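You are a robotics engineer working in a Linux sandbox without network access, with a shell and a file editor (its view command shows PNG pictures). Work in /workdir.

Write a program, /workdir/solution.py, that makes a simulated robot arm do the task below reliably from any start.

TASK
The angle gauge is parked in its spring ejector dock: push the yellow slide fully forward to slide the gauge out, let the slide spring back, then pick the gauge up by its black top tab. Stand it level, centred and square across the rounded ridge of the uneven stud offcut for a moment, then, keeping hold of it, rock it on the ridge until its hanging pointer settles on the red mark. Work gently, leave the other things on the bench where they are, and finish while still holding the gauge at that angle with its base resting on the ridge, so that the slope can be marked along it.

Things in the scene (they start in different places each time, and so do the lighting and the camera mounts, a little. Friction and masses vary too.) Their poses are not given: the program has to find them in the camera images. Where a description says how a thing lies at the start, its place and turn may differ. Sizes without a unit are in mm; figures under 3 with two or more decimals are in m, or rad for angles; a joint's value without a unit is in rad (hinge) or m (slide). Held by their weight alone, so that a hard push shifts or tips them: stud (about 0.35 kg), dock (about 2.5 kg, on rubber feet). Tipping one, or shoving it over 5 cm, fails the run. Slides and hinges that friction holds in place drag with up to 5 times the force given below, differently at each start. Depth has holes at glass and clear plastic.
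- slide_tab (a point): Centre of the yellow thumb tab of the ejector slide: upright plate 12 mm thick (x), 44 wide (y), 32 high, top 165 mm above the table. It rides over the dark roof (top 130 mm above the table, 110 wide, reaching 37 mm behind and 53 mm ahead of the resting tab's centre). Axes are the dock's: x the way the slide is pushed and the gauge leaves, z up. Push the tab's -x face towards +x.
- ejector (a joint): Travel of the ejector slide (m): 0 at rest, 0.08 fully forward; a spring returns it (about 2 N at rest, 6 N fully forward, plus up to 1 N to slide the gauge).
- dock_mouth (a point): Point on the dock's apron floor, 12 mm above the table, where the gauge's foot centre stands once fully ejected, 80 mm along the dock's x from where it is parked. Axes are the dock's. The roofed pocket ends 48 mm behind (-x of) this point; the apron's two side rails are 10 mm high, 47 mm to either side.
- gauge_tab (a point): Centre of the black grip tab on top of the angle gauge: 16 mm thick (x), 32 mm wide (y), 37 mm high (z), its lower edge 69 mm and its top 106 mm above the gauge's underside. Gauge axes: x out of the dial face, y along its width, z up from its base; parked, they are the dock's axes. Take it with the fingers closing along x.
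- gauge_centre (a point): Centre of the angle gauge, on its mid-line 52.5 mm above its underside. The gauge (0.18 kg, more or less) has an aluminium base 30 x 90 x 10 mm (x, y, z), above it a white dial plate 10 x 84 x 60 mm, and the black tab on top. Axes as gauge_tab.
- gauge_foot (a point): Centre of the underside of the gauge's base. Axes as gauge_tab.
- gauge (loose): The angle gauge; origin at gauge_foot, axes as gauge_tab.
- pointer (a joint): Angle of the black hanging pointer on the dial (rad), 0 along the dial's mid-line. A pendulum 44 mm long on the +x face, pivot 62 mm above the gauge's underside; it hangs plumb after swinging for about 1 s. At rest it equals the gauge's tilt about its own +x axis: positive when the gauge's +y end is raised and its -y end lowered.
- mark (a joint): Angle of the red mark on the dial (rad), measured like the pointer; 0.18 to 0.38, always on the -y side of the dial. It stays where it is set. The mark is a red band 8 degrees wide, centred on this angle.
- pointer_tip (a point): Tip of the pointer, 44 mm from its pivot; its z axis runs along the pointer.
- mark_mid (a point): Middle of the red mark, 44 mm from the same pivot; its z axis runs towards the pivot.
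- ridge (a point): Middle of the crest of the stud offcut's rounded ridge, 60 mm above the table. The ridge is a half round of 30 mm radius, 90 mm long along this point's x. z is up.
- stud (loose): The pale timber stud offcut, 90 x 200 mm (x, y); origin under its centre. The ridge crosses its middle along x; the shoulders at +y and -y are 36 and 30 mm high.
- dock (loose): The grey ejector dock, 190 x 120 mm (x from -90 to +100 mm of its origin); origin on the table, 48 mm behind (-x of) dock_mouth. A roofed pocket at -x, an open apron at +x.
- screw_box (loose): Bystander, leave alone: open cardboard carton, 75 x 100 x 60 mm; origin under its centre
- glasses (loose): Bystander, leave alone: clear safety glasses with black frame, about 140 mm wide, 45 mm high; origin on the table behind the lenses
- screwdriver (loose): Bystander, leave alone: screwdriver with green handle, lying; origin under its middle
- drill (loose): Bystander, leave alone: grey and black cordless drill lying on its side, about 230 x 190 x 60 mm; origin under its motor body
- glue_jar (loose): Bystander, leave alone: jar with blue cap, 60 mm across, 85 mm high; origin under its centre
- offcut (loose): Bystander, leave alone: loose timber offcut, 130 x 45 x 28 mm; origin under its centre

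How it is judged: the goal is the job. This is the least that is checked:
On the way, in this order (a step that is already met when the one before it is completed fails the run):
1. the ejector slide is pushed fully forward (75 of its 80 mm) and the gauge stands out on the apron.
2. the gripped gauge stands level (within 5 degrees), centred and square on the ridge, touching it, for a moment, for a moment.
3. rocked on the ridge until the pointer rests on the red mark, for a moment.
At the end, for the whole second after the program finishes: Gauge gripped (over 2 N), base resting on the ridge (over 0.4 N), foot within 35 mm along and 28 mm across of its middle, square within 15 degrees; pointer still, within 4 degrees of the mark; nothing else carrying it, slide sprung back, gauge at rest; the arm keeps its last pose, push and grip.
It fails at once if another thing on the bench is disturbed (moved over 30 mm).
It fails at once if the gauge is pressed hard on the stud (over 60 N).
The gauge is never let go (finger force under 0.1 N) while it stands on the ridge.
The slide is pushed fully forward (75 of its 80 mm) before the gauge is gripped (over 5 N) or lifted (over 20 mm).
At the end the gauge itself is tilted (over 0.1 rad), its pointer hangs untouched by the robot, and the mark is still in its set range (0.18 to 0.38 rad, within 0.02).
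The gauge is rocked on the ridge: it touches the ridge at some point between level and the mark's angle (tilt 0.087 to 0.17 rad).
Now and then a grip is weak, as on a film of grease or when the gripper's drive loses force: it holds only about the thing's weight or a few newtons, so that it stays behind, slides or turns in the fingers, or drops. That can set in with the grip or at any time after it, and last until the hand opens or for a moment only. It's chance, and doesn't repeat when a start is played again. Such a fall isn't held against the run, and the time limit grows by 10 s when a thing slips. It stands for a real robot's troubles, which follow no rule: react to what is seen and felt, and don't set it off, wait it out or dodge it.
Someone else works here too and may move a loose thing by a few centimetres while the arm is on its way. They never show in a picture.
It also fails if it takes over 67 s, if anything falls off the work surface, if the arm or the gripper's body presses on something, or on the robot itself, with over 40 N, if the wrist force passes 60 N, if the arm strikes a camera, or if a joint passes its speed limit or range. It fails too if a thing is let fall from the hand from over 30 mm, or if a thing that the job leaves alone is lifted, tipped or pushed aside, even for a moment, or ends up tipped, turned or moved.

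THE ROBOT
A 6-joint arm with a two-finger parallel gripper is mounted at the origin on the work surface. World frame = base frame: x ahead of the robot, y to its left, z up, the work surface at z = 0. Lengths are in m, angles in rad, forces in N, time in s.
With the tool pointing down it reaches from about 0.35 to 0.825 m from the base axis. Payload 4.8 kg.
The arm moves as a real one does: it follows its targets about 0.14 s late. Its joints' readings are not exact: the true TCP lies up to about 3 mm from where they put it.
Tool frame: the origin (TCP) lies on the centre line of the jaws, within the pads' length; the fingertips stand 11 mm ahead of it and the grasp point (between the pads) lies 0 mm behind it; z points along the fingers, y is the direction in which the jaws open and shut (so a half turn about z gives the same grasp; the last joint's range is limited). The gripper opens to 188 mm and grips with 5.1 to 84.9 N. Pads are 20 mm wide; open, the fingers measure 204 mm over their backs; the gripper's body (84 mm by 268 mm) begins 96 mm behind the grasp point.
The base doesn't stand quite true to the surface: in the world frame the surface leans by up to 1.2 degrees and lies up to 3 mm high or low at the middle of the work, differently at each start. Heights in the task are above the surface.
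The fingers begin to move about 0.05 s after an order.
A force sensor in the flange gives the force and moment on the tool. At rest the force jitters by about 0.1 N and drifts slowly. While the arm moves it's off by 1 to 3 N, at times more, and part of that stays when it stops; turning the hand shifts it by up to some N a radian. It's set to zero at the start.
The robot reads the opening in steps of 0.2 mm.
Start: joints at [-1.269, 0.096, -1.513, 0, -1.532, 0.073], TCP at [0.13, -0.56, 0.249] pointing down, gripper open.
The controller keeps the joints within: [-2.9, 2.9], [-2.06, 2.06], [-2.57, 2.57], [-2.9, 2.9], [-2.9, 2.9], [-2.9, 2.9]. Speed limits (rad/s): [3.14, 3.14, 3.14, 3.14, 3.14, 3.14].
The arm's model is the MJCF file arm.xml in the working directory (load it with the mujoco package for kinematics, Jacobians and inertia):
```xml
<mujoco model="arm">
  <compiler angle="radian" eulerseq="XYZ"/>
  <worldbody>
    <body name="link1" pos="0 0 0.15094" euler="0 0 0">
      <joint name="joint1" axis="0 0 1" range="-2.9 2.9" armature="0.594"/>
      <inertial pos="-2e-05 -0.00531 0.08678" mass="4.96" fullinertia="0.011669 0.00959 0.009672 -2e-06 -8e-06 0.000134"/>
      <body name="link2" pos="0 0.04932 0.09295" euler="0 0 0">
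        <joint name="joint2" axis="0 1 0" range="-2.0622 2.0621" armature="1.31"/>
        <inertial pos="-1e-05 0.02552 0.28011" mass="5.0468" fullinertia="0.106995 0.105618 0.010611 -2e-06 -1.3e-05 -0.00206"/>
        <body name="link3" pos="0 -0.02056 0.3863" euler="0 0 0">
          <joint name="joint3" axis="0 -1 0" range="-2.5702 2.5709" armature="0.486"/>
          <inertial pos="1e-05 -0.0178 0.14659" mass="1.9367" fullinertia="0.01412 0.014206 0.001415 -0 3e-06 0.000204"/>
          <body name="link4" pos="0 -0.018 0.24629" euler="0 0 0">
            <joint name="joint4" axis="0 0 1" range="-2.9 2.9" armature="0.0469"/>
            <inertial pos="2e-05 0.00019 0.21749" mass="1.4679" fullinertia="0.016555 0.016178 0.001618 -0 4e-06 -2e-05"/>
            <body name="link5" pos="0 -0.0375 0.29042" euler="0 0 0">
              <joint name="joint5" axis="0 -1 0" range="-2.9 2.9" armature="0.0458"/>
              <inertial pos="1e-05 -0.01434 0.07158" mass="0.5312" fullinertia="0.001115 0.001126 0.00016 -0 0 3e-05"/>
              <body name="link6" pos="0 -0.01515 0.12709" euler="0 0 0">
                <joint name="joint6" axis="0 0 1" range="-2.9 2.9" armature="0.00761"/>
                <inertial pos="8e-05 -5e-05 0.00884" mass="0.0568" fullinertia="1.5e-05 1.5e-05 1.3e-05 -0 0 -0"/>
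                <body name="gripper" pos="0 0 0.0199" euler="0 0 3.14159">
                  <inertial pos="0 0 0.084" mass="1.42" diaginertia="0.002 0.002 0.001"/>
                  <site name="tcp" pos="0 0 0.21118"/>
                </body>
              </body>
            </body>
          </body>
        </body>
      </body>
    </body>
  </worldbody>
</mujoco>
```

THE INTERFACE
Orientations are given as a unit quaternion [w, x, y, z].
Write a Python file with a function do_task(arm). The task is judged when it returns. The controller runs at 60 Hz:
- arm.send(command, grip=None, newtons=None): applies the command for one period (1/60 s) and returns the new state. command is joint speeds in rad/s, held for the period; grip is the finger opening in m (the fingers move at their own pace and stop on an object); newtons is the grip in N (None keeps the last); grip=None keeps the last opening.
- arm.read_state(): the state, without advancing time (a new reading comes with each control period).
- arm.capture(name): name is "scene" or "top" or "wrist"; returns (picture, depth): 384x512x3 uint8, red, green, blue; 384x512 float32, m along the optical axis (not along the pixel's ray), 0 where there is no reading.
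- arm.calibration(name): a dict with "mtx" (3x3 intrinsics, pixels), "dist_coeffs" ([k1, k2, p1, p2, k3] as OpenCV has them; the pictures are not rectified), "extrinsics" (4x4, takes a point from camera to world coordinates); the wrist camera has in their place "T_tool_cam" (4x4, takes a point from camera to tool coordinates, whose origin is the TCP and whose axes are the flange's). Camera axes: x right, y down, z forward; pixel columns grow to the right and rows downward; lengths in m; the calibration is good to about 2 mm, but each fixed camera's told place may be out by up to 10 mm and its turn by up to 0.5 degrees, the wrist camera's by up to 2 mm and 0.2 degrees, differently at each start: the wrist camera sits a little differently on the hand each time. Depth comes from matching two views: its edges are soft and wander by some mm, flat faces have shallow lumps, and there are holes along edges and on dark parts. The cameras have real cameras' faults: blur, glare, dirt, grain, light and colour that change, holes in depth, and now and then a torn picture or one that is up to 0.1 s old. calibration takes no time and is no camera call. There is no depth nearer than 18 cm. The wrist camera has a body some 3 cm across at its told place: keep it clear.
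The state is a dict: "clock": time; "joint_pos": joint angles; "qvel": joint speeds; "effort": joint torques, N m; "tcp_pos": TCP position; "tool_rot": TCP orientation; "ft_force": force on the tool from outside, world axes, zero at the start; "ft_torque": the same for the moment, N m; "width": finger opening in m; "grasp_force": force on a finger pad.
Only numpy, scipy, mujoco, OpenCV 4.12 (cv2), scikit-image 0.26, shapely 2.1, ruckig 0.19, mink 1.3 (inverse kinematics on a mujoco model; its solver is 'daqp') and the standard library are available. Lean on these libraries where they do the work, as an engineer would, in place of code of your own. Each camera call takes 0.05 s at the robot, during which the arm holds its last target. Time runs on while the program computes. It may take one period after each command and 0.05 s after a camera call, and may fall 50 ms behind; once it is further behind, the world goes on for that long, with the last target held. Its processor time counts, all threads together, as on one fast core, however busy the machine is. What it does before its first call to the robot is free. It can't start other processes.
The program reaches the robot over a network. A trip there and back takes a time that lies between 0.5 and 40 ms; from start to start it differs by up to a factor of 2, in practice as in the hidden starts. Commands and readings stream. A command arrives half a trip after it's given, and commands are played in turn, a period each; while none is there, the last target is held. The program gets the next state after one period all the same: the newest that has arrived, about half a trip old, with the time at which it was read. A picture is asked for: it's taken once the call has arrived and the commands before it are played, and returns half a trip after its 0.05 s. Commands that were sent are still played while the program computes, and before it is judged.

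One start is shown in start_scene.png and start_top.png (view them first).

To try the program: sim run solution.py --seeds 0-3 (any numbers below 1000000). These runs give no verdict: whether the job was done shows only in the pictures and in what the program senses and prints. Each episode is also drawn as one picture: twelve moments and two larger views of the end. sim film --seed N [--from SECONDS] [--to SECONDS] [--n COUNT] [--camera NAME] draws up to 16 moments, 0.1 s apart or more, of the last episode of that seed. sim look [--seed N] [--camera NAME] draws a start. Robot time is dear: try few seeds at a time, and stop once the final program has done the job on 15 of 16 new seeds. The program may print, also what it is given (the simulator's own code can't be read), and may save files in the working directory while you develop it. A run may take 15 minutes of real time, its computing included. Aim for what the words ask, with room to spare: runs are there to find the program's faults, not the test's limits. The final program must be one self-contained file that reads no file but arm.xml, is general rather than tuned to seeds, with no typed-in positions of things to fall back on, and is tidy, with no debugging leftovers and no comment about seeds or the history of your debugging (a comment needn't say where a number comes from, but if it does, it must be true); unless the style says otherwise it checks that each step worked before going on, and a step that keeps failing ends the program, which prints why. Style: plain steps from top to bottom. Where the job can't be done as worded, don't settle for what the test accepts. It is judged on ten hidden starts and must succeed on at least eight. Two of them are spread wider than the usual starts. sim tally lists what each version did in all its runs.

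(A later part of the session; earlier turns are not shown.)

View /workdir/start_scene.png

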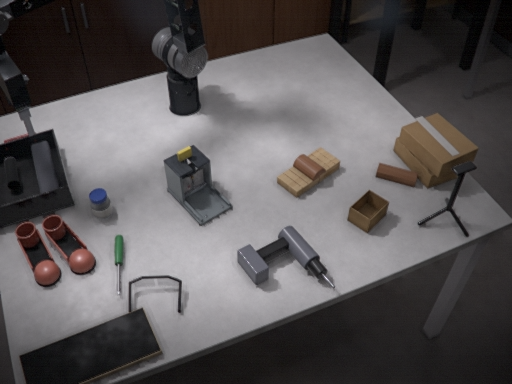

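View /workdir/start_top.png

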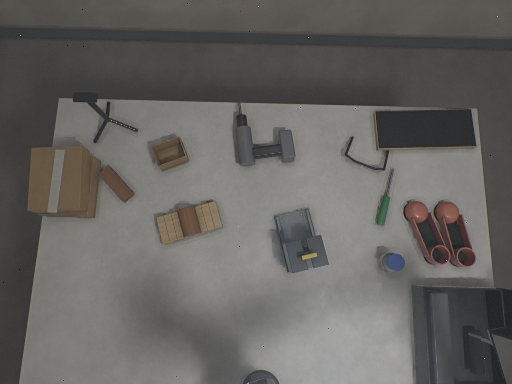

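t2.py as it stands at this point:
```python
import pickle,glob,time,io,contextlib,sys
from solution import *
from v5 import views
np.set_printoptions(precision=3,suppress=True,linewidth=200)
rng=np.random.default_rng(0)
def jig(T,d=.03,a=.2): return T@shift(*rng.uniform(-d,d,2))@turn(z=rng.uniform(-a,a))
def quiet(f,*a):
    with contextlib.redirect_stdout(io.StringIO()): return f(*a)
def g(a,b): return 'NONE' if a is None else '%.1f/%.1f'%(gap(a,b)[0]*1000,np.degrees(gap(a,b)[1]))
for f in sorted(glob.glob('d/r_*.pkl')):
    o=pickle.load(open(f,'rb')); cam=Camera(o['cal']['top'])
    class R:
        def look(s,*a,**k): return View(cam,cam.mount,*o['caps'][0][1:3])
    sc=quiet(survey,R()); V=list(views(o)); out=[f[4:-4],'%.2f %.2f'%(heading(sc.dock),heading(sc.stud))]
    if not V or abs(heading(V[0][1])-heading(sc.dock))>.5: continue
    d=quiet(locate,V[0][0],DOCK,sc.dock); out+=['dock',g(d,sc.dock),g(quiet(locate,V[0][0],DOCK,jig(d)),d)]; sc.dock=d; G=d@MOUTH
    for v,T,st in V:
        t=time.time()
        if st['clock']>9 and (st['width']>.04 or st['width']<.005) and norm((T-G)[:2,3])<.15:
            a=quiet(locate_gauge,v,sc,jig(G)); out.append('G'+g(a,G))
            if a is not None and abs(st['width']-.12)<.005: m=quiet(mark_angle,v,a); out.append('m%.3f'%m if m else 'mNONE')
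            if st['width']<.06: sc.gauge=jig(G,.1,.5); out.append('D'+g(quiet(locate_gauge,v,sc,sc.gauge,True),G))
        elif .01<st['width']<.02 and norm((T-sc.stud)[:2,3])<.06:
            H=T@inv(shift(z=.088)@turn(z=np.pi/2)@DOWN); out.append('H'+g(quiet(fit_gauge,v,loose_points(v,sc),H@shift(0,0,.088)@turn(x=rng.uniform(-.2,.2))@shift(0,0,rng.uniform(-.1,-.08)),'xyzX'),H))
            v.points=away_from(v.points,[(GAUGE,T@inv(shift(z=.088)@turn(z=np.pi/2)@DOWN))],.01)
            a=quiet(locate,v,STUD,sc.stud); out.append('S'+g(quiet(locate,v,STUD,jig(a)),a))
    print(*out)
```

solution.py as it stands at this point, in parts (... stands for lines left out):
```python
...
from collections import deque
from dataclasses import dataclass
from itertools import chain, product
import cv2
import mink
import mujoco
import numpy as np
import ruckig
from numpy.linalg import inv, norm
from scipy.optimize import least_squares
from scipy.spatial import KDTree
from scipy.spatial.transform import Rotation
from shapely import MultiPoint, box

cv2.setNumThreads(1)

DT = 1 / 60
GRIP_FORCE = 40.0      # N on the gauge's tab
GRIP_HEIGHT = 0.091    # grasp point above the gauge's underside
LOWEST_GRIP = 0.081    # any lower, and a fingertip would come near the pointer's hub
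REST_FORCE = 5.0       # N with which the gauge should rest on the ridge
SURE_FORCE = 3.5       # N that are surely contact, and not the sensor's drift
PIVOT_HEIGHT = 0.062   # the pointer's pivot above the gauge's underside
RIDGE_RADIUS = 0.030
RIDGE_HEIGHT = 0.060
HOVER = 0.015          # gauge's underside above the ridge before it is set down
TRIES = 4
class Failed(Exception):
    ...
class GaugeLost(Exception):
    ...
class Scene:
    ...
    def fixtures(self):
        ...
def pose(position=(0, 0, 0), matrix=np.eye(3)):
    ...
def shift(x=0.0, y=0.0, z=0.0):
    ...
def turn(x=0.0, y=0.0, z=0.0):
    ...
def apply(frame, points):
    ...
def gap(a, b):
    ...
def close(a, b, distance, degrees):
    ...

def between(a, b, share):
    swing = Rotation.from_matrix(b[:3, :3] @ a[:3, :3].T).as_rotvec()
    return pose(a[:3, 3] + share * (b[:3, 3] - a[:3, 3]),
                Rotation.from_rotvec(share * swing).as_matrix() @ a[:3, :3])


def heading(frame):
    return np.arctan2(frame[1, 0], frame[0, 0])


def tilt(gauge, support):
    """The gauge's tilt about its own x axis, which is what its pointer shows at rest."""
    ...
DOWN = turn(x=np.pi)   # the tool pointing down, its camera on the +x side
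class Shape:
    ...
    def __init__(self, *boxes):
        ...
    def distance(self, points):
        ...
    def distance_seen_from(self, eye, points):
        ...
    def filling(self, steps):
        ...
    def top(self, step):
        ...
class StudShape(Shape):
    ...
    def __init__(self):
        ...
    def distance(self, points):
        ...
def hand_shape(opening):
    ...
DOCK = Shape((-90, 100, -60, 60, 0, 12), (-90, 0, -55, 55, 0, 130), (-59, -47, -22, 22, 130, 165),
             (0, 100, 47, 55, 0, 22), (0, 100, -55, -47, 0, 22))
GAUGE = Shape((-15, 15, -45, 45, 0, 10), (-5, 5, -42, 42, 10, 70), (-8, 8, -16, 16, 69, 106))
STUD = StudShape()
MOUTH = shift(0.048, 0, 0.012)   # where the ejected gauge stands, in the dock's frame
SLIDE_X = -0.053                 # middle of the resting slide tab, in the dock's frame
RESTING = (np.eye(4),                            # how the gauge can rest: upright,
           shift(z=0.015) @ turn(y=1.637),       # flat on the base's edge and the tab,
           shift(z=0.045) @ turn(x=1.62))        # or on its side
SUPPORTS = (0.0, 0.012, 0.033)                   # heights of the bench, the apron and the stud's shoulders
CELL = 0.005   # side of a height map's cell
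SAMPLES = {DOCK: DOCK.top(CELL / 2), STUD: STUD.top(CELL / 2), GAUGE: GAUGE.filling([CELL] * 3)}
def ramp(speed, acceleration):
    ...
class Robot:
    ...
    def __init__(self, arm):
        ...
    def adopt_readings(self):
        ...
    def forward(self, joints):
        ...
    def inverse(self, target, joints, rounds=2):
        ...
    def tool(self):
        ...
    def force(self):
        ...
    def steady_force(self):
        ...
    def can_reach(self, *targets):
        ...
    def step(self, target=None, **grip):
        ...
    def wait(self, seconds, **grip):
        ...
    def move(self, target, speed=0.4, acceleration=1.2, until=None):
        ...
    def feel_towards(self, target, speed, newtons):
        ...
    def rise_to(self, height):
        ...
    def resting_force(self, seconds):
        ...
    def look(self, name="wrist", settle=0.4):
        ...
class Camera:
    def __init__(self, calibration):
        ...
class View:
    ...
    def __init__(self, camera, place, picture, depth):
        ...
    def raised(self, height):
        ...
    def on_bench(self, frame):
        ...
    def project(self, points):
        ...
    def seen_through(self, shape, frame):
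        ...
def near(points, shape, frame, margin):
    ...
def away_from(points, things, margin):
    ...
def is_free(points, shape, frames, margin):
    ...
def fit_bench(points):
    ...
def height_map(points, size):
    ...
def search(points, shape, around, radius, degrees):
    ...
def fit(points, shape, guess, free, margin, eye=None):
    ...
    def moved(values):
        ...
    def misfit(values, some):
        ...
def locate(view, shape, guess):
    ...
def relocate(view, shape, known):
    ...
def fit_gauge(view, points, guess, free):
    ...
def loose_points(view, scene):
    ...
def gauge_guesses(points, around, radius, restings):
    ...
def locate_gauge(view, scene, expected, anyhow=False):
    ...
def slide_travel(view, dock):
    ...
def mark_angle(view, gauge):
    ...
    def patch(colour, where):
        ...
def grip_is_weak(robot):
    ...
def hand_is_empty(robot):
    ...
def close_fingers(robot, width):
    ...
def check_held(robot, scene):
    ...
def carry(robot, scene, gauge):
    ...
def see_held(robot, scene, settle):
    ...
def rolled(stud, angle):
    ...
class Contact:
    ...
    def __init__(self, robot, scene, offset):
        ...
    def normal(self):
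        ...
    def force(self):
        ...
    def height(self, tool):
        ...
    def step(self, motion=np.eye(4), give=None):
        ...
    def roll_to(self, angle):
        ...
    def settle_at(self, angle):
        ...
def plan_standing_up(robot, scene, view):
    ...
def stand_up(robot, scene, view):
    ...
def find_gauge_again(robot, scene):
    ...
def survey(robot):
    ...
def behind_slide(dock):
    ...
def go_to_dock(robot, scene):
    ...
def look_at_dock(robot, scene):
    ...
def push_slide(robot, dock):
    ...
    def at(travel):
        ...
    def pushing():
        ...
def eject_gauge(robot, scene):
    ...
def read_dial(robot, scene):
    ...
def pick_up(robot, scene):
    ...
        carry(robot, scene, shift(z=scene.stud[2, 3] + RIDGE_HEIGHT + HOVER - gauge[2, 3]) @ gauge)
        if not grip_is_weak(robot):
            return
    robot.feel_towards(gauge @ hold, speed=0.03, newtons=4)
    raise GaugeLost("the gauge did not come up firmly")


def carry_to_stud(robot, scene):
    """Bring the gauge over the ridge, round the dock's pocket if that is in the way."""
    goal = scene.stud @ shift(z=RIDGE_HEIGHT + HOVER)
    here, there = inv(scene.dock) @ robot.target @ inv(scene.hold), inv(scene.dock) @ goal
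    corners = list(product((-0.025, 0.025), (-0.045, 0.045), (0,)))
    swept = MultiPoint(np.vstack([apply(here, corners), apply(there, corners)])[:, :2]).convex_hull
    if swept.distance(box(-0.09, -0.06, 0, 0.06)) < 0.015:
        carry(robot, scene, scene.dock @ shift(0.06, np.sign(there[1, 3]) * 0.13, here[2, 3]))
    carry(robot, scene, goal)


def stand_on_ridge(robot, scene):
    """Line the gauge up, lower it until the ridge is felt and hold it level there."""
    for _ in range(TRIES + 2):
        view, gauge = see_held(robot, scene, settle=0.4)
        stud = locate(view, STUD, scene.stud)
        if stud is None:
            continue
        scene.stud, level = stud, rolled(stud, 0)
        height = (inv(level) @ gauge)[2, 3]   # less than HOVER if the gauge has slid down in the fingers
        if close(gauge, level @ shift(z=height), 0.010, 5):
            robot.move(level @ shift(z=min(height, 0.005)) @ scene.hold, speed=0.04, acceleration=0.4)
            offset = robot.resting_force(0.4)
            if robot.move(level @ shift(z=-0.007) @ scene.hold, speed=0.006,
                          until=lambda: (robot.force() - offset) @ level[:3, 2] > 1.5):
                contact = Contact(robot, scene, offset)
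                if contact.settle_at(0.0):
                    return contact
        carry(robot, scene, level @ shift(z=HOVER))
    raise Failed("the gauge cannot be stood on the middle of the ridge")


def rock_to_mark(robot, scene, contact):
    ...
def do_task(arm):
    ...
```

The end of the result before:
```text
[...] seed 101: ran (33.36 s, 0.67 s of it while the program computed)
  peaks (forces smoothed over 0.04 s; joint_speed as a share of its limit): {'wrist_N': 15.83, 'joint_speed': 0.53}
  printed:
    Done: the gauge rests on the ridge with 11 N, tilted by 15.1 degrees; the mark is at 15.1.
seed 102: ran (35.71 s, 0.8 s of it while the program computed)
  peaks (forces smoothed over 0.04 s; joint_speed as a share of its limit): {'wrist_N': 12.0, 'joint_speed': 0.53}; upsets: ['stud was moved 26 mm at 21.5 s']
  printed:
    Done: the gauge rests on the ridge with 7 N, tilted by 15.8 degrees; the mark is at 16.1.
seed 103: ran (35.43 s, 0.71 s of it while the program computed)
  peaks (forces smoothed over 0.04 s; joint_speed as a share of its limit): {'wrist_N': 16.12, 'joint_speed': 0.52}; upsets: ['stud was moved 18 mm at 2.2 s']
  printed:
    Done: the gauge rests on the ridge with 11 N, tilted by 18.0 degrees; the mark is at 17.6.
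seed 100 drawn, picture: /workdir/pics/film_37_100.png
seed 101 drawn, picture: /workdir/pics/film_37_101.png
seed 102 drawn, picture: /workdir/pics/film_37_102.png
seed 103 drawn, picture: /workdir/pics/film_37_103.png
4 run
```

```bash
cd /workdir; sim run solution.py --seeds 104-109
```

View /workdir/pics/film_37_103.png

```text
seed 104: ran (35.33 s, 0.62 s of it while the program computed)
  peaks (forces smoothed over 0.04 s; joint_speed as a share of its limit): {'wrist_N': 13.12, 'joint_speed': 0.53}
  printed:
    Done: the gauge rests on the ridge with 9 N, tilted by 18.7 degrees; the mark is at 19.0.
seed 105: ran (34.07 s, 0.66 s of it while the program computed)
  peaks (forces smoothed over 0.04 s; joint_speed as a share of its limit): {'wrist_N': 16.08, 'joint_speed': 0.56}; upsets: ['stud was moved 29 mm at 20.8 s']
  printed:
    Done: the gauge rests on the ridge with 12 N, tilted by 12.9 degrees; the mark is at 12.9.
seed 106: ran (33.2 s, 0.72 s of it while the program computed)
  peaks (forces smoothed over 0.04 s; joint_speed as a share of its limit): {'wrist_N': 13.74, 'joint_speed': 0.54}
  printed:
    Done: the gauge rests on the ridge with 10 N, tilted by 11.0 degrees; the mark is at 11.3.
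seed 107: ran (34.12 s, 0.57 s of it while the program computed)
  peaks (forces smoothed over 0.04 s; joint_speed as a share of its limit): {'wrist_N': 11.66, 'joint_speed': 0.54}
  printed:
    Done: the gauge rests on the ridge with 12 N, tilted by 11.3 degrees; the mark is at 11.3.
seed 108: ran (35.86 s, 0.78 s of it while the program computed)
  peaks (forces smoothed over 0.04 s; joint_speed as a share of its limit): {'wrist_N': 12.79, 'joint_speed': 0.55}; upsets: ['stud was moved 27 mm at 22.7 s']
  printed:
    Done: the gauge rests on the ridge with 12 N, tilted by 11.2 degrees; the mark is at 11.3.
seed 109: ran (35.92 s, 0.54 s of it while the program computed)
  peaks (forces smoothed over 0.04 s; joint_speed as a share of its limit): {'wrist_N': 14.19, 'joint_speed': 0.51}
  printed:
    Done: the gauge rests on the ridge with 13 N, tilted by 19.7 degrees; the mark is at 19.7.
seed 104 drawn, picture: /workdir/pics/film_43_104.png
seed 105 drawn, picture: /workdir/pics/film_43_105.png
seed 106 drawn, picture: /workdir/pics/film_43_106.png
seed 107 drawn, picture: /workdir/pics/film_43_107.png
seed 108 drawn, picture: /workdir/pics/film_43_108.png
seed 109 drawn, picture: /workdir/pics/film_43_109.png
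6 run
```

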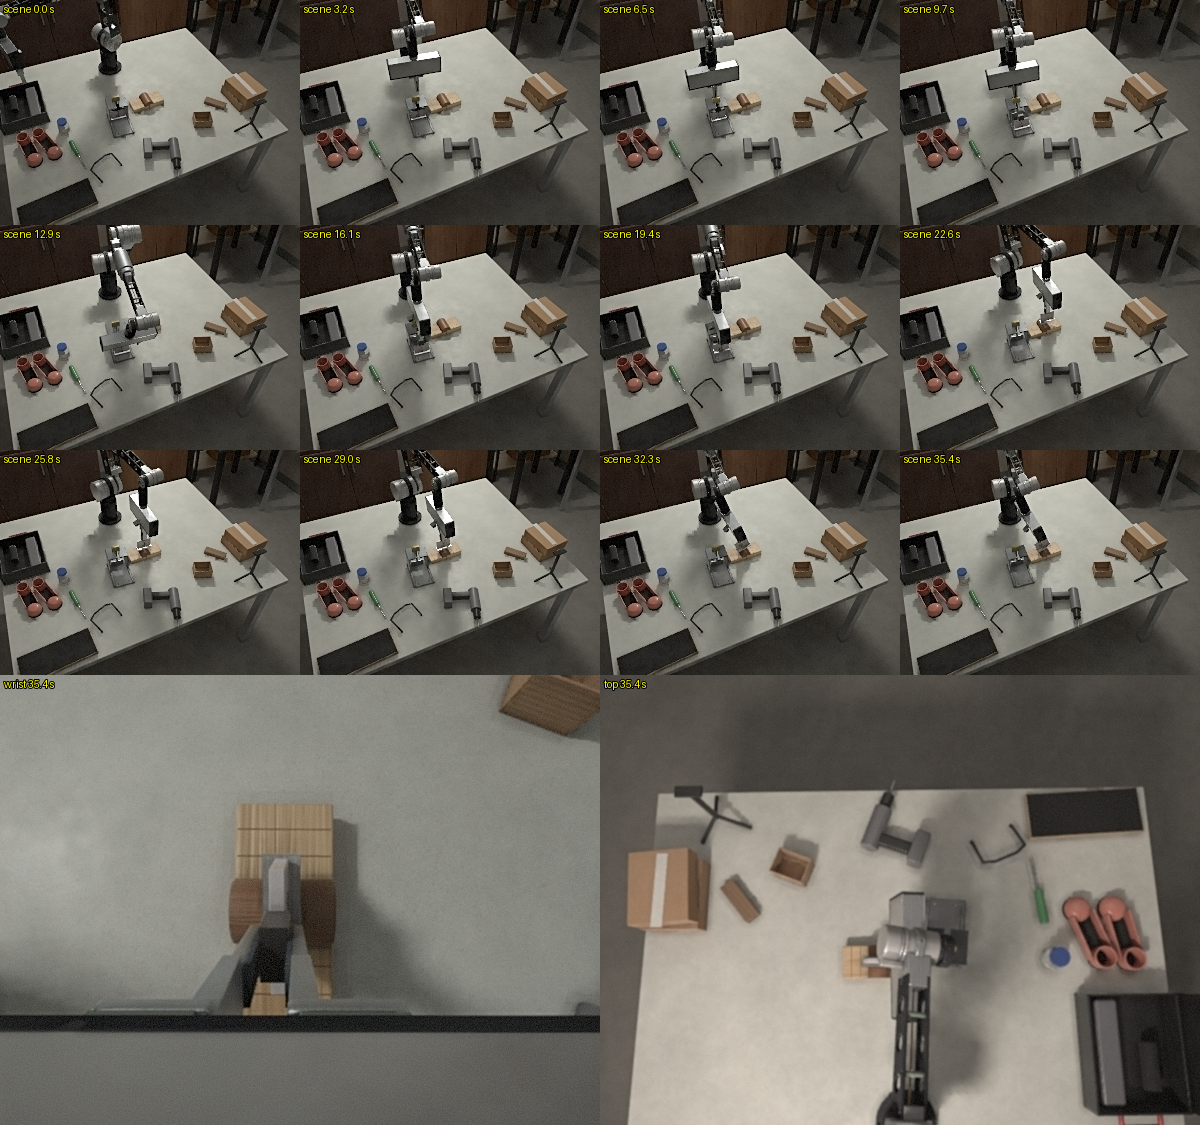

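```bash
cd /workdir; sim run solution.py --seeds 110-115; python - <<'E'
import cv2,glob,numpy as np,os
t=[]
for s in range(100,116):
    f=max(glob.glob(f'pics/film_*_{s}.png'),key=os.path.getmtime); im=cv2.imread(f)
    a=cv2.resize(im[450:675,900:1200][40:180,60:260],(400,280),interpolation=cv2.INTER_CUBIC); b=cv2.resize(im[760:1040,200:380],(100,280-124)); b=im[760:1040,215:355]
    x=np.hstack([a,b]); cv2.putText(x,str(s),(5,20),0,.7,(0,255,255),2); t.append(x)
cv2.imwrite('m.png',np.vstack([np.hstack(t[i:i+4]) for i in range(0,16,4)]))
E
sim tally solution.py
```

View /workdir/m.png

```text
seed 110: ran (34.63 s, 0.77 s of it while the program computed)
  peaks (forces smoothed over 0.04 s; joint_speed as a share of its limit): {'wrist_N': 16.67, 'joint_speed': 0.56}
  printed:
    Done: the gauge rests on the ridge with 13 N, tilted by 17.0 degrees; the mark is at 17.6.
seed 111: ran (35.15 s, 0.88 s of it while the program computed)
  peaks (forces smoothed over 0.04 s; joint_speed as a share of its limit): {'wrist_N': 14.59, 'joint_speed': 0.6}
  printed:
    Done: the gauge rests on the ridge with 12 N, tilted by 19.5 degrees; the mark is at 19.4.
seed 112: ran (35.78 s, 0.78 s of it while the program computed)
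  peaks (forces smoothed over 0.04 s; joint_speed as a share of its limit): {'wrist_N': 13.3, 'joint_speed': 0.53}
  printed:
    Done: the gauge rests on the ridge with 13 N, tilted by 18.9 degrees; the mark is at 18.9.
seed 113: ran (34.24 s, 0.78 s of it while the program computed)
  peaks (forces smoothed over 0.04 s; joint_speed as a share of its limit): {'wrist_N': 12.24, 'joint_speed': 0.52}
  printed:
    Done: the gauge rests on the ridge with 12 N, tilted by 11.4 degrees; the mark is at 11.8.
seed 114: ran (33.82 s, 1.11 s of it while the program computed)
  peaks (forces smoothed over 0.04 s; joint_speed as a share of its limit): {'wrist_N': 13.58, 'joint_speed': 0.56}
  printed:
    Done: the gauge rests on the ridge with 14 N, tilted by 11.5 degrees; the mark is at 11.6.
seed 115: ran (33.07 s, 0.81 s of it while the program computed)
  peaks (forces smoothed over 0.04 s; joint_speed as a share of its limit): {'wrist_N': 15.63, 'joint_speed': 0.58}
  printed:
    Done: the gauge rests on the ridge with 13 N, tilted by 11.6 degrees; the mark is at 11.4.
seed 110 drawn, picture: /workdir/pics/film_49_110.png
seed 111 drawn, picture: /workdir/pics/film_49_111.png
seed 112 drawn, picture: /workdir/pics/film_49_112.png
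seed 113 drawn, picture: /workdir/pics/film_49_113.png
seed 114 drawn, picture: /workdir/pics/film_49_114.png
seed 115 drawn, picture: /workdir/pics/film_49_115.png
6 run
versions 1-3: 5 runs
version 4, run.py: 3 runs, on seeds 0-2; peak wrist force 2 N, highest fall 0 mm, largest shift of a thing to be left alone 0 mm
version 5, run.py: 3 runs, on seeds 0-2; peak wrist force 13 N, highest fall 0 mm, largest shift of a thing to be left alone 0 mm
version 6, run.py: 1 runs, on seeds 2; peak wrist force 15 N, highest fall 0 mm, largest shift of a thing to be left alone 0 mm
version 7, run.py: 3 runs, on seeds 3-5; peak wrist force 16 N, highest fall 0 mm, largest shift of a thing to be left alone 0 mm
version 8, run.py: 4 runs, on seeds 6-9; peak wrist force 15 N, highest fall 0 mm, largest shift of a thing to be left alone 0 mm
version 9, run.py: 4 runs, on seeds 6-9; peak wrist force 15 N, highest fall 0 mm, largest shift of a thing to be left alone 0 mm
version 10, run.py: 2 runs, on seeds 9-10; peak wrist force 12 N, highest fall 54 mm, largest shift of a thing to be left alone 0 mm
version 11, run.py: 2 runs, on seeds 5-6; peak wrist force 13 N, highest fall 56 mm, largest shift of a thing to be left alone 0 mm
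version 12, run.py: 1 runs, on seeds 5; peak wrist force 13 N, highest fall 39 mm, largest shift of a thing to be left alone 0 mm
version 13, run.py: 1 runs, on seeds 9; peak wrist force 14 N, highest fall 0 mm, largest shift of a thing to be left alone 0 mm
version 14, run.py: 4 runs, on seeds 11-14; peak wrist force 14 N, highest fall 0 mm, largest shift of a thing to be left alone 0 mm
version 15, solution.py as it stands: 16 runs, on seeds 100-115; peak wrist force 17 N, highest fall 0 mm, largest shift of a thing to be left alone 0 mm
```

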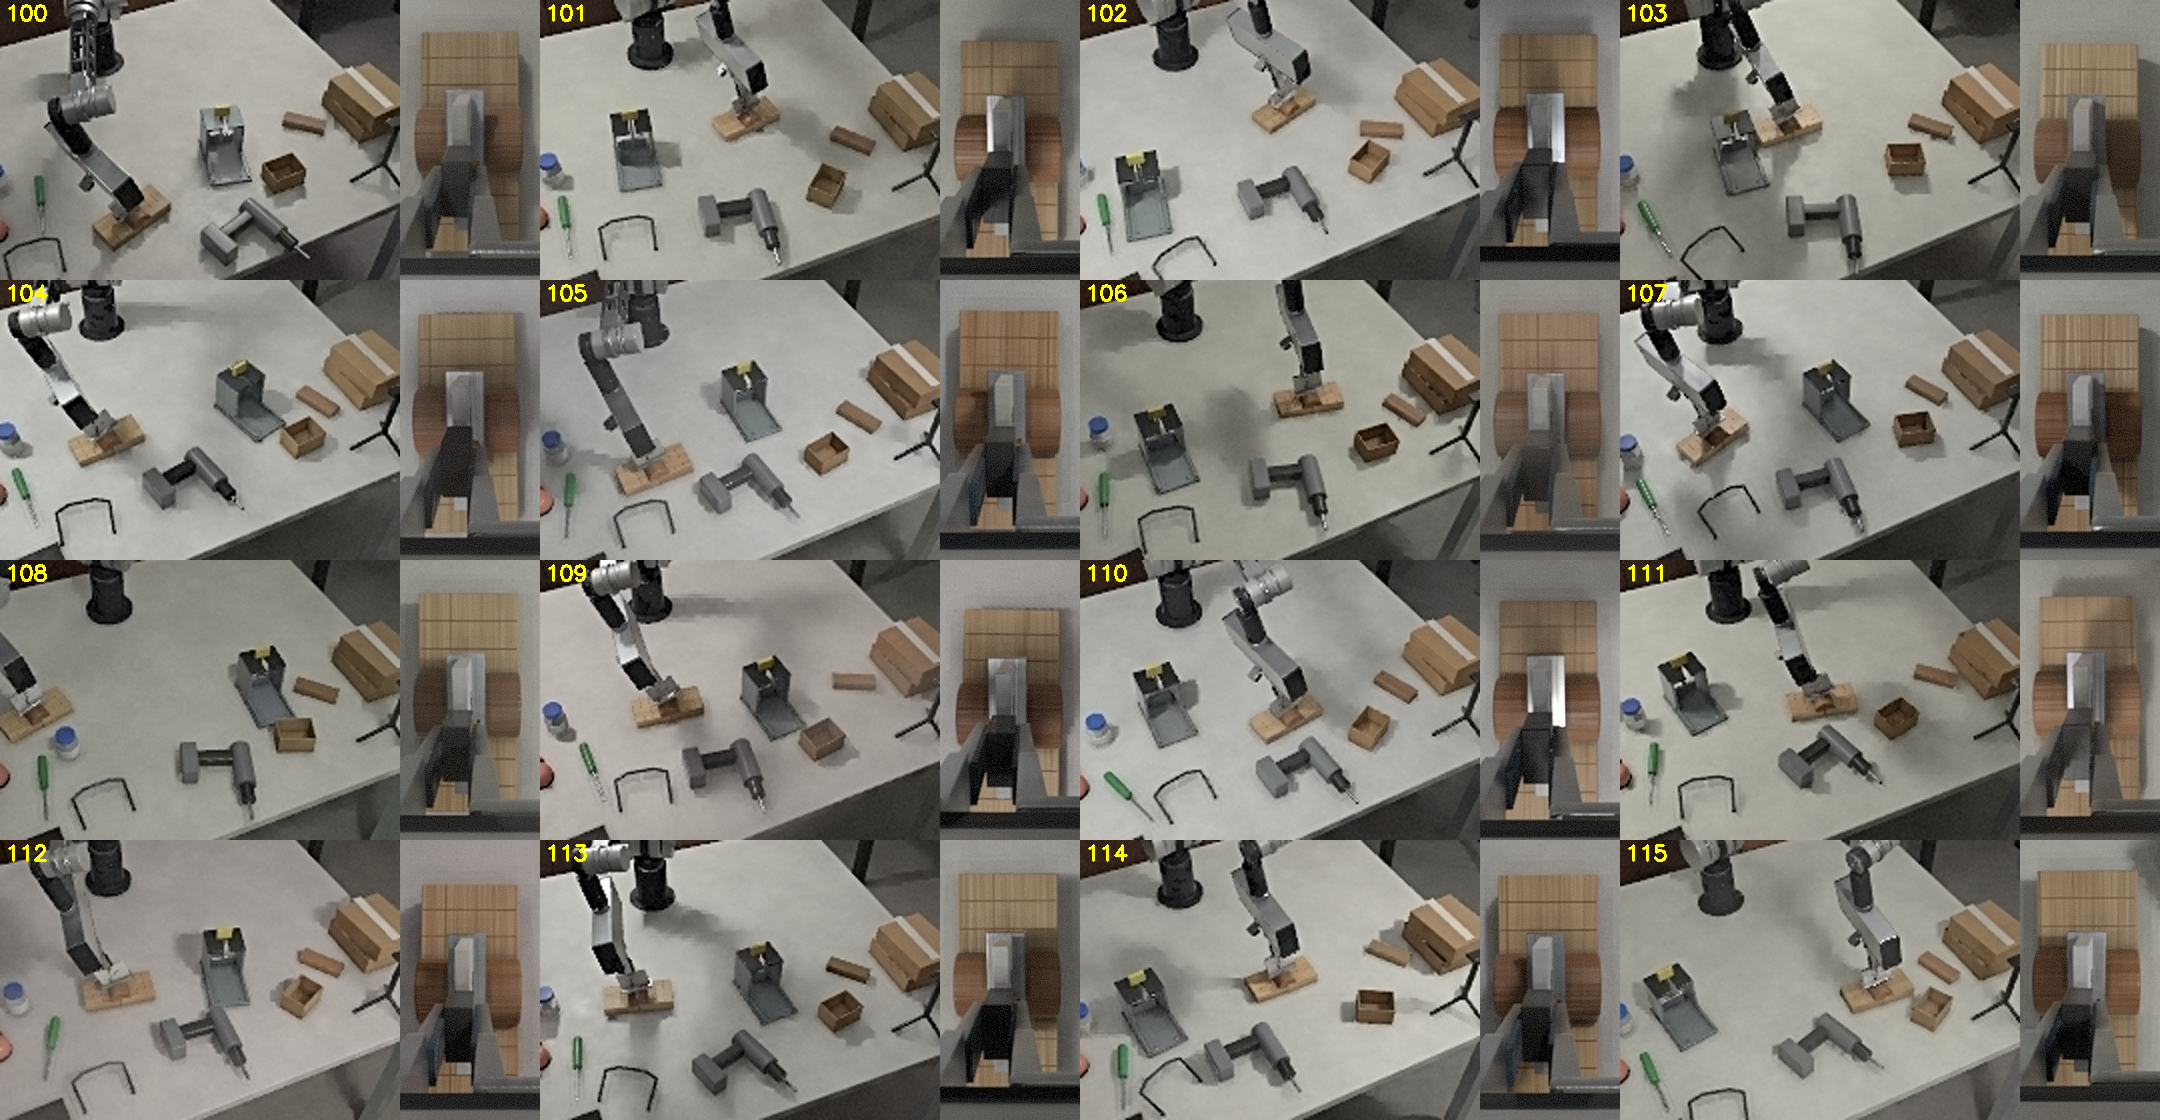

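```bash
cd /workdir; sim look --seed 108 --camera top; sim film --seed 108 --from 20.5 --to 24 --n 8 --camera top
```

```text
picture: /workdir/pics/look_8.png
picture: /workdir/pics/part_2_108.png
```

View /workdir/pics/look_8.png

View /workdir/pics/part_2_108.png

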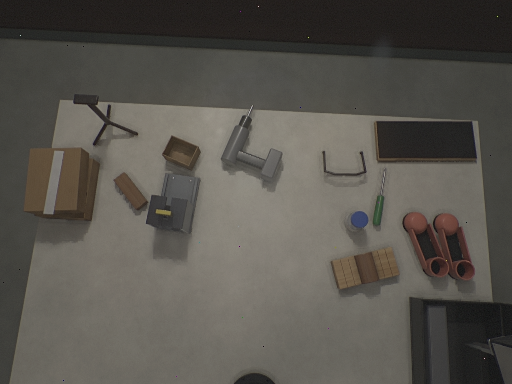

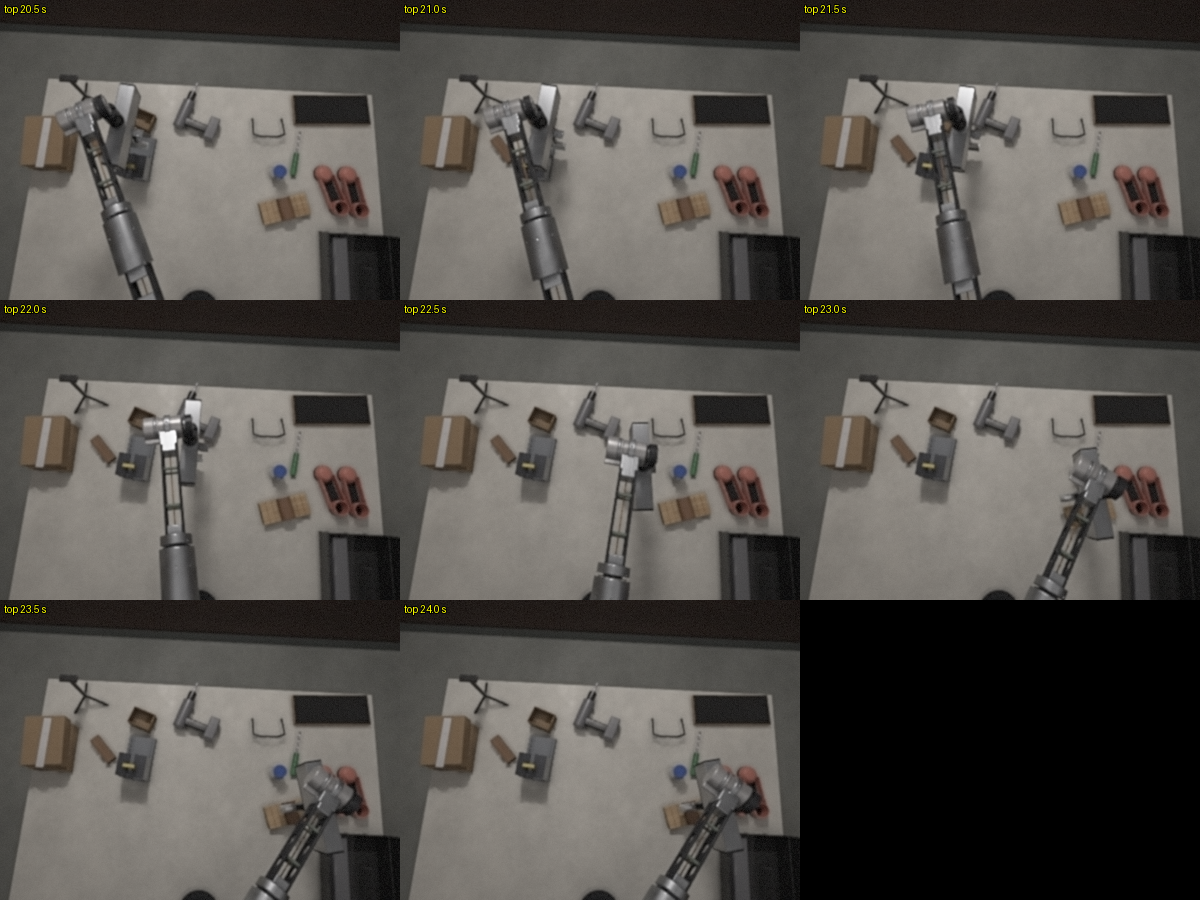

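```bash
cd /workdir; python - <<'E'
s=open('dev.py').read()
def rep(a,b):
    global s
    assert a in s,a
    s=s.replace(a,b)
def block(a,b,new):
    global s
    i=s.index(a); j=s.index(b,i) if b else len(s); s=s[:i]+new+s[j:]
rep("from shapely import MultiPoint, box","from shapely import MultiPoint, contains_xy")
rep('''def heading(frame):''','''def footprint(frames, xs, ys):
    """The ground that a rectangle covers on its way through the poses."""
    corners = list(product(xs, ys, (0,)))
    return MultiPoint(np.vstack([apply(frame, corners)[:, :2] for frame in frames])).convex_hull


def heading(frame):''')
block("def carry_to_stud","def stand_on_ridge",'''def carry_to_stud(robot, scene):
    """Bring the gauge over the ridge: round the dock's pocket, and over anything else that is tall."""
    def swept():
        return footprint(way, (-0.025, 0.025), (-0.045, 0.045))

    way = [robot.target @ inv(scene.hold), scene.stud @ shift(z=RIDGE_HEIGHT + HOVER)]
    if swept().distance(footprint([scene.dock], (-0.09, 0), (-0.06, 0.06))) < 0.015:
        side = np.sign((inv(scene.dock) @ scene.stud)[1, 3])
        way.insert(1, scene.dock @ shift(0.06, side * 0.13, RIDGE_HEIGHT + HOVER))
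    below = scene.clutter[contains_xy(swept().buffer(0.035), scene.clutter[:, :2])]
    heights = apply(inv(way[-1]), below)[:, 2]
    if np.sum(heights > -0.007) > 5:
        way = way[:1] + [shift(z=heights.max() + 0.02) @ gauge for gauge in way] + way[-1:]
    for gauge in way[1:]:
        carry(robot, scene, gauge)


''')
open('dev.py','w').write(s)
E
grep -v '#DEV' dev.py > solution.py; export OMP_NUM_THREADS=1 OPENBLAS_NUM_THREADS=1; cat > t6.py <<'E'
exec(open('t2.py').read().split("for f in sorted")[0])
import solution
solution.carry=lambda r,s,g:print('   ',g[:3,3],end='')
for f in sorted(glob.glob('d/r_*.pkl')):
    o=pickle.load(open(f,'rb')); cam=Camera(o['cal']['top'])
    class R:
        def look(s,*a,**k): return View(cam,cam.mount,*o['caps'][0][1:3])
    r=R(); sc=survey(r); sc.hold=np.eye(4); r.target=sc.dock@shift(.048,0,.075)
    carry_to_stud(r,sc); print()
c=sc.clutter; jar=c[(abs(c[:,2]-.085)<.012)&(abs(c[:,1]+.42)<.1)&(c[:,0]>.38)&(c[:,0]<.6)]; j=np.median(jar,0); print('jar',j,len(jar))
sc.stud=shift(*(j[:2]+.15*(j[:2]-r.target[:2,3])/norm(j[:2]-r.target[:2,3])),0); carry_to_stud(r,sc)
E
python t6.py
```

```text
    [0.635 0.021 0.076]    [0.549 0.229 0.078]
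    [ 0.605 -0.084  0.072]    [0.43  0.241 0.069]
    [ 0.639 -0.09   0.072]    [0.599 0.065 0.071]
    [0.67  0.008 0.071]    [0.544 0.29  0.068]
    [ 0.586 -0.119  0.08 ]    [0.544 0.134 0.083]
    [ 0.515 -0.216  0.065]
    [ 0.651 -0.11   0.067]
    [0.538 0.022 0.066]    [0.511 0.195 0.068]
    [0.599 0.231 0.073]
    [ 0.66  -0.266  0.079]
    [0.707 0.059 0.071]    [0.501 0.196 0.073]
    [ 0.577 -0.013  0.077]    [ 0.461 -0.165  0.078]
    [ 0.647 -0.008  0.082]    [0.515 0.24  0.085]
    [ 0.713 -0.007  0.076]    [ 0.511 -0.275  0.08 ]
    [0.598 0.006 0.076]    [ 0.506 -0.196  0.075]
jar [ 0.397 -0.402  0.083] 88
    [0.608 0.136 0.115]    [0.598 0.006 0.114]    [ 0.343 -0.542  0.113]    [ 0.343 -0.542  0.075]
```

```bash
cd /workdir; sim run solution.py --seeds 200-207 | grep -v drawn
```

```text
seed 200: ran (36.11 s, 0.93 s of it while the program computed)
  peaks (forces smoothed over 0.04 s; joint_speed as a share of its limit): {'wrist_N': 15.39, 'joint_speed': 0.53}
  printed:
    Done: the gauge rests on the ridge with 7 N, tilted by 20.5 degrees; the mark is at 20.2.
seed 201: ran (33.87 s, 0.47 s of it while the program computed)
  peaks (forces smoothed over 0.04 s; joint_speed as a share of its limit): {'wrist_N': 12.43, 'joint_speed': 0.53}
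  printed:
    Done: the gauge rests on the ridge with 9 N, tilted by 10.3 degrees; the mark is at 10.3.
seed 202: ran (34.19 s, 0.72 s of it while the program computed)
  peaks (forces smoothed over 0.04 s; joint_speed as a share of its limit): {'wrist_N': 13.17, 'joint_speed': 0.56}
  printed:
    Done: the gauge rests on the ridge with 12 N, tilted by 14.2 degrees; the mark is at 14.4.
seed 203: ran (34.03 s, 0.81 s of it while the program computed)
  peaks (forces smoothed over 0.04 s; joint_speed as a share of its limit): {'wrist_N': 12.78, 'joint_speed': 0.59}; upsets: ['stud was moved 23 mm at 21.1 s']
  printed:
    Done: the gauge rests on the ridge with 9 N, tilted by 15.0 degrees; the mark is at 13.8.
seed 204: ran (33.87 s, 0.47 s of it while the program computed)
  peaks (forces smoothed over 0.04 s; joint_speed as a share of its limit): {'wrist_N': 16.71, 'joint_speed': 0.61}
  printed:
    Done: the gauge rests on the ridge with 9 N, tilted by 12.7 degrees; the mark is at 12.6.
seed 205: ran (34.25 s, 0.74 s of it while the program computed)
  peaks (forces smoothed over 0.04 s; joint_speed as a share of its limit): {'wrist_N': 16.21, 'joint_speed': 0.52}; upsets: ['stud was moved 21 mm at 19.6 s']
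  printed:
    Done: the gauge rests on the ridge with 12 N, tilted by 19.9 degrees; the mark is at 19.9.
seed 206: ran (34.74 s, 0.43 s of it while the program computed)
  peaks (forces smoothed over 0.04 s; joint_speed as a share of its limit): {'wrist_N': 13.24, 'joint_speed': 0.49}; upsets: ['stud was moved 22 mm at 21.2 s']
  printed:
    Done: the gauge rests on the ridge with 12 N, tilted by 16.1 degrees; the mark is at 16.3.
seed 207: ran (34.38 s, 0.65 s of it while the program computed)
  peaks (forces smoothed over 0.04 s; joint_speed as a share of its limit): {'wrist_N': 16.66, 'joint_speed': 0.58}; upsets: ['stud was moved 16 mm at 20.2 s']
  printed:
    Done: the gauge rests on the ridge with 11 N, tilted by 16.3 degrees; the mark is at 16.2.
8 run
```

```bash
cd /workdir; sim run solution.py --seeds 208-215 | grep -v drawn; python - <<'E'
import cv2,glob,numpy as np,os
t=[]
for s in range(200,216):
    f=max(glob.glob(f'pics/film_*_{s}.png'),key=os.path.getmtime); im=cv2.imread(f)
    a=cv2.resize(im[450:675,900:1200][40:180,50:250],(400,280),interpolation=cv2.INTER_CUBIC); b=im[760:1040,215:355]
    x=np.hstack([a,b]); cv2.putText(x,str(s),(5,20),0,.7,(0,255,255),2); t.append(x)
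cv2.imwrite('m.png',np.vstack([np.hstack(t[i:i+4]) for i in range(0,16,4)]))
E
sim tally solution.py | tail -2; grep -n -i 'dev\|seed\|debug' solution.py; wc -l solution.py
```

View /workdir/m.png

```text
seed 208: ran (32.92 s, 0.63 s of it while the program computed)
  peaks (forces smoothed over 0.04 s; joint_speed as a share of its limit): {'wrist_N': 12.1, 'joint_speed': 0.65}
  printed:
    Done: the gauge rests on the ridge with 11 N, tilted by 12.7 degrees; the mark is at 12.9.
seed 209: ran (34.43 s, 0.77 s of it while the program computed)
  peaks (forces smoothed over 0.04 s; joint_speed as a share of its limit): {'wrist_N': 13.61, 'joint_speed': 0.49}
  printed:
    Done: the gauge rests on the ridge with 11 N, tilted by 13.3 degrees; the mark is at 13.3.
seed 210: ran (34.92 s, 0.76 s of it while the program computed)
  peaks (forces smoothed over 0.04 s; joint_speed as a share of its limit): {'wrist_N': 12.2, 'joint_speed': 0.58}; upsets: ['stud was moved 23 mm at 22.1 s']
  printed:
    Done: the gauge rests on the ridge with 12 N, tilted by 11.3 degrees; the mark is at 11.1.
seed 211: ran (36.1 s, 0.69 s of it while the program computed)
  peaks (forces smoothed over 0.04 s; joint_speed as a share of its limit): {'wrist_N': 12.27, 'joint_speed': 0.59}; upsets: ['stud was moved 22 mm at 22.0 s']
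  printed:
    Done: the gauge rests on the ridge with 6 N, tilted by 17.6 degrees; the mark is at 17.9.
seed 212: ran (32.41 s, 0.67 s of it while the program computed)
  peaks (forces smoothed over 0.04 s; joint_speed as a share of its limit): {'wrist_N': 12.19, 'joint_speed': 0.55}
  printed:
    Done: the gauge rests on the ridge with 13 N, tilted by 15.9 degrees; the mark is at 16.2.
seed 213: ran (36.24 s, 0.75 s of it while the program computed)
  peaks (forces smoothed over 0.04 s; joint_speed as a share of its limit): {'wrist_N': 12.51, 'joint_speed': 0.53}
  printed:
    The grip feels weak: gripping again.
    Done: the gauge rests on the ridge with 5 N, tilted by 14.0 degrees; the mark is at 14.2.
seed 214: ran (35.28 s, 0.51 s of it while the program computed)
  peaks (forces smoothed over 0.04 s; joint_speed as a share of its limit): {'wrist_N': 13.45, 'joint_speed': 0.52}; upsets: ['stud was moved 24 mm at 2.0 s']
  printed:
    Done: the gauge rests on the ridge with 12 N, tilted by 18.0 degrees; the mark is at 17.9.
seed 215: ran (36.56 s, 0.75 s of it while the program computed)
  peaks (forces smoothed over 0.04 s; joint_speed as a share of its limit): {'wrist_N': 17.14, 'joint_speed': 0.7}; upsets: ['stud was moved 25 mm at 21.6 s']
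  printed:
    Done: the gauge rests on the ridge with 10 N, tilted by 20.5 degrees; the mark is at 21.3.
8 run
version 15, solution.py: 16 runs, on seeds 100-115; peak wrist force 17 N, highest fall 0 mm, largest shift of a thing to be left alone 0 mm
version 16, solution.py as it stands: 16 runs, on seeds 200-215; peak wrist force 17 N, highest fall 0 mm, largest shift of a thing to be left alone 0 mm
912 solution.py
```

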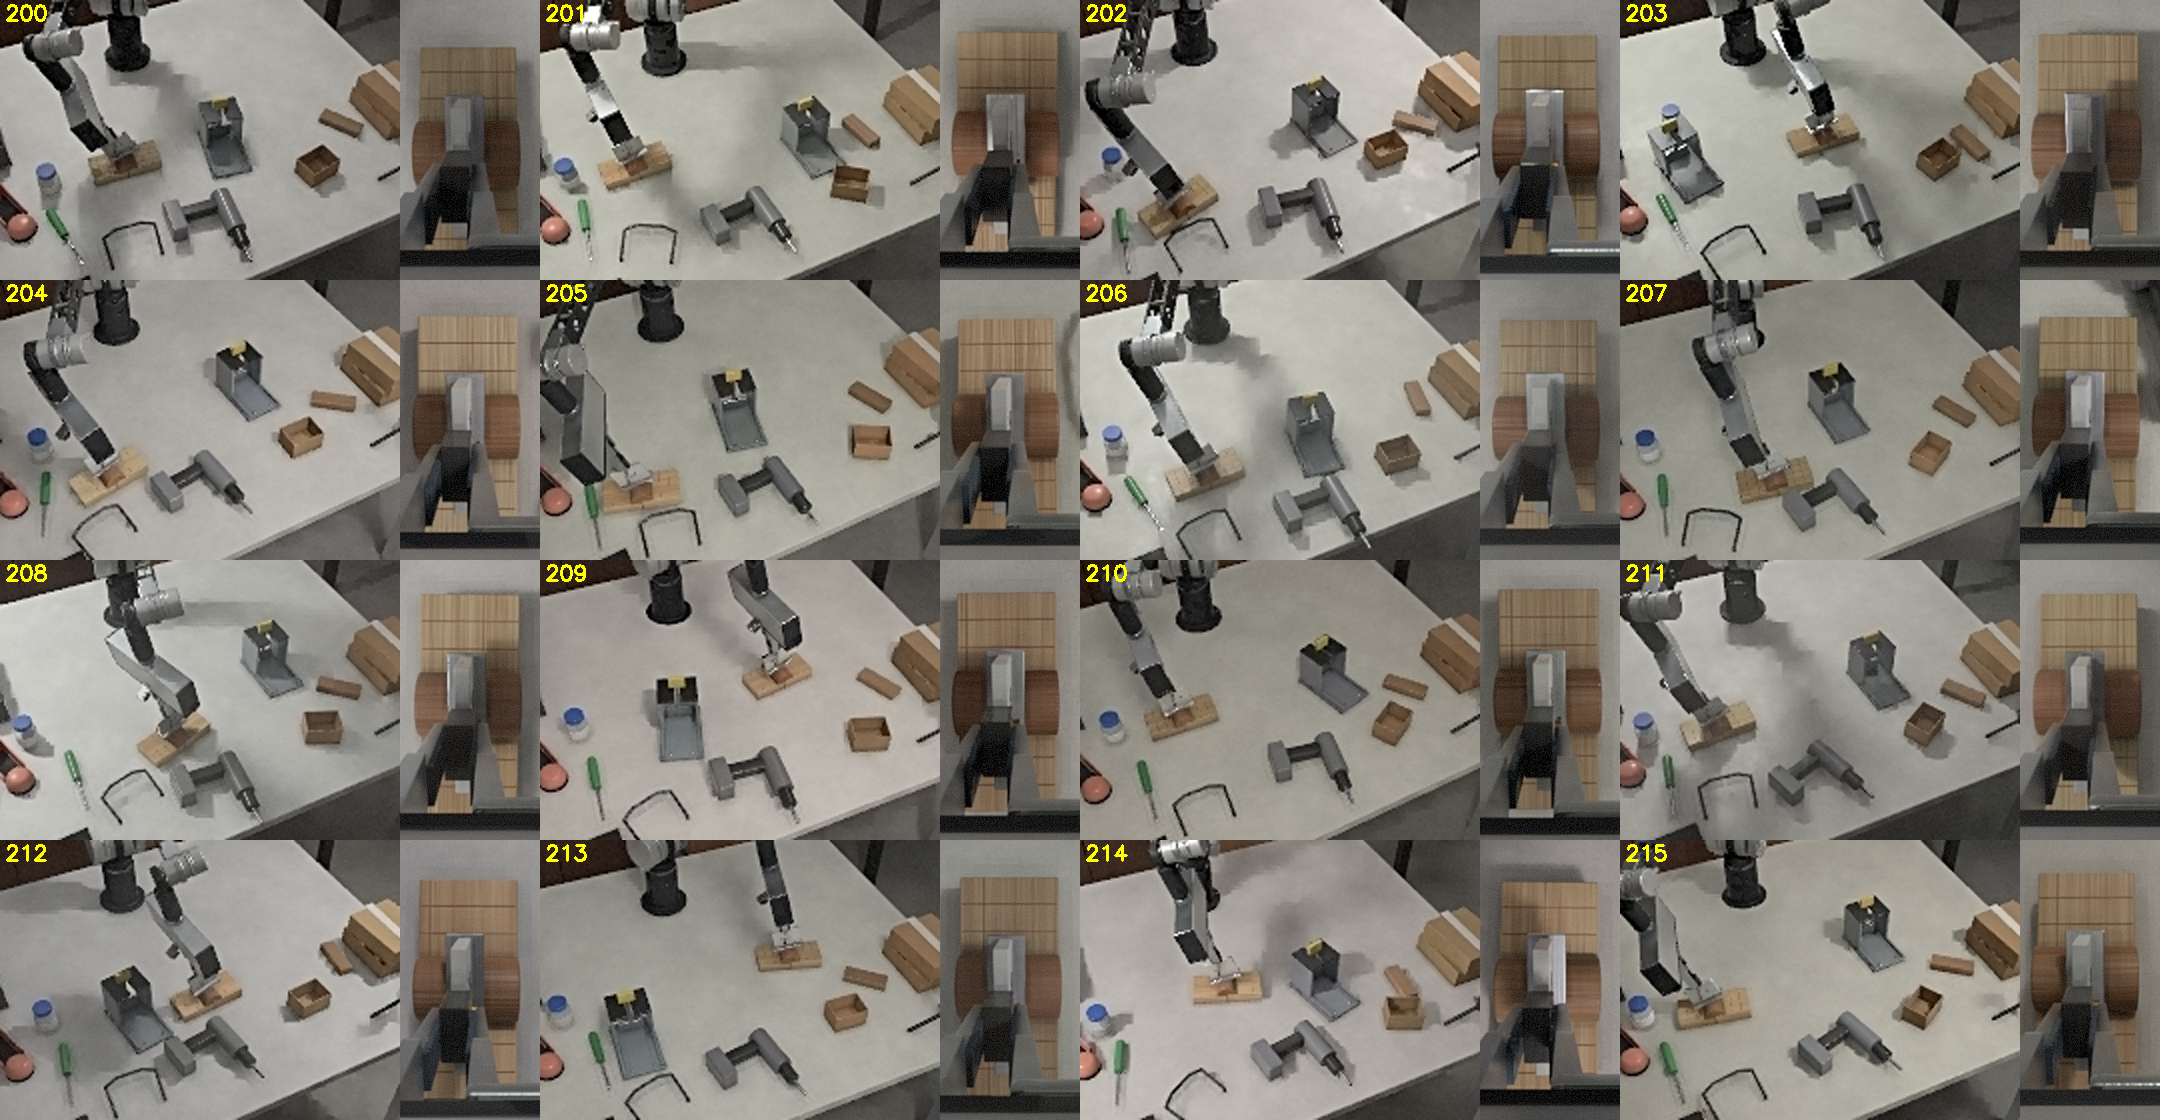

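```bash
cd /workdir && python -m py_compile solution.py && wc -l solution.py && grep -n -i -E "seed|#DEV|debug|imwrite|open\(" solution.py; sim tally
```

```text
912 solution.py
versions 1-4: 8 runs
version 5, run.py: 3 runs, on seeds 0-2; peak wrist force 13 N, highest fall 0 mm, largest shift of a thing to be left alone 0 mm
version 6, run.py: 1 runs, on seeds 2; peak wrist force 15 N, highest fall 0 mm, largest shift of a thing to be left alone 0 mm
version 7, run.py: 3 runs, on seeds 3-5; peak wrist force 16 N, highest fall 0 mm, largest shift of a thing to be left alone 0 mm
version 8, run.py: 4 runs, on seeds 6-9; peak wrist force 15 N, highest fall 0 mm, largest shift of a thing to be left alone 0 mm
version 9, run.py: 4 runs, on seeds 6-9; peak wrist force 15 N, highest fall 0 mm, largest shift of a thing to be left alone 0 mm
version 10, run.py: 2 runs, on seeds 9-10; peak wrist force 12 N, highest fall 54 mm, largest shift of a thing to be left alone 0 mm
version 11, run.py: 2 runs, on seeds 5-6; peak wrist force 13 N, highest fall 56 mm, largest shift of a thing to be left alone 0 mm
version 12, run.py: 1 runs, on seeds 5; peak wrist force 13 N, highest fall 39 mm, largest shift of a thing to be left alone 0 mm
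version 13, run.py: 1 runs, on seeds 9; peak wrist force 14 N, highest fall 0 mm, largest shift of a thing to be left alone 0 mm
version 14, run.py: 4 runs, on seeds 11-14; peak wrist force 14 N, highest fall 0 mm, largest shift of a thing to be left alone 0 mm
version 15, solution.py: 16 runs, on seeds 100-115; peak wrist force 17 N, highest fall 0 mm, largest shift of a thing to be left alone 0 mm
version 16, solution.py as it stands: 16 runs, on seeds 200-215; peak wrist force 17 N, highest fall 0 mm, largest shift of a thing to be left alone 0 mm
```

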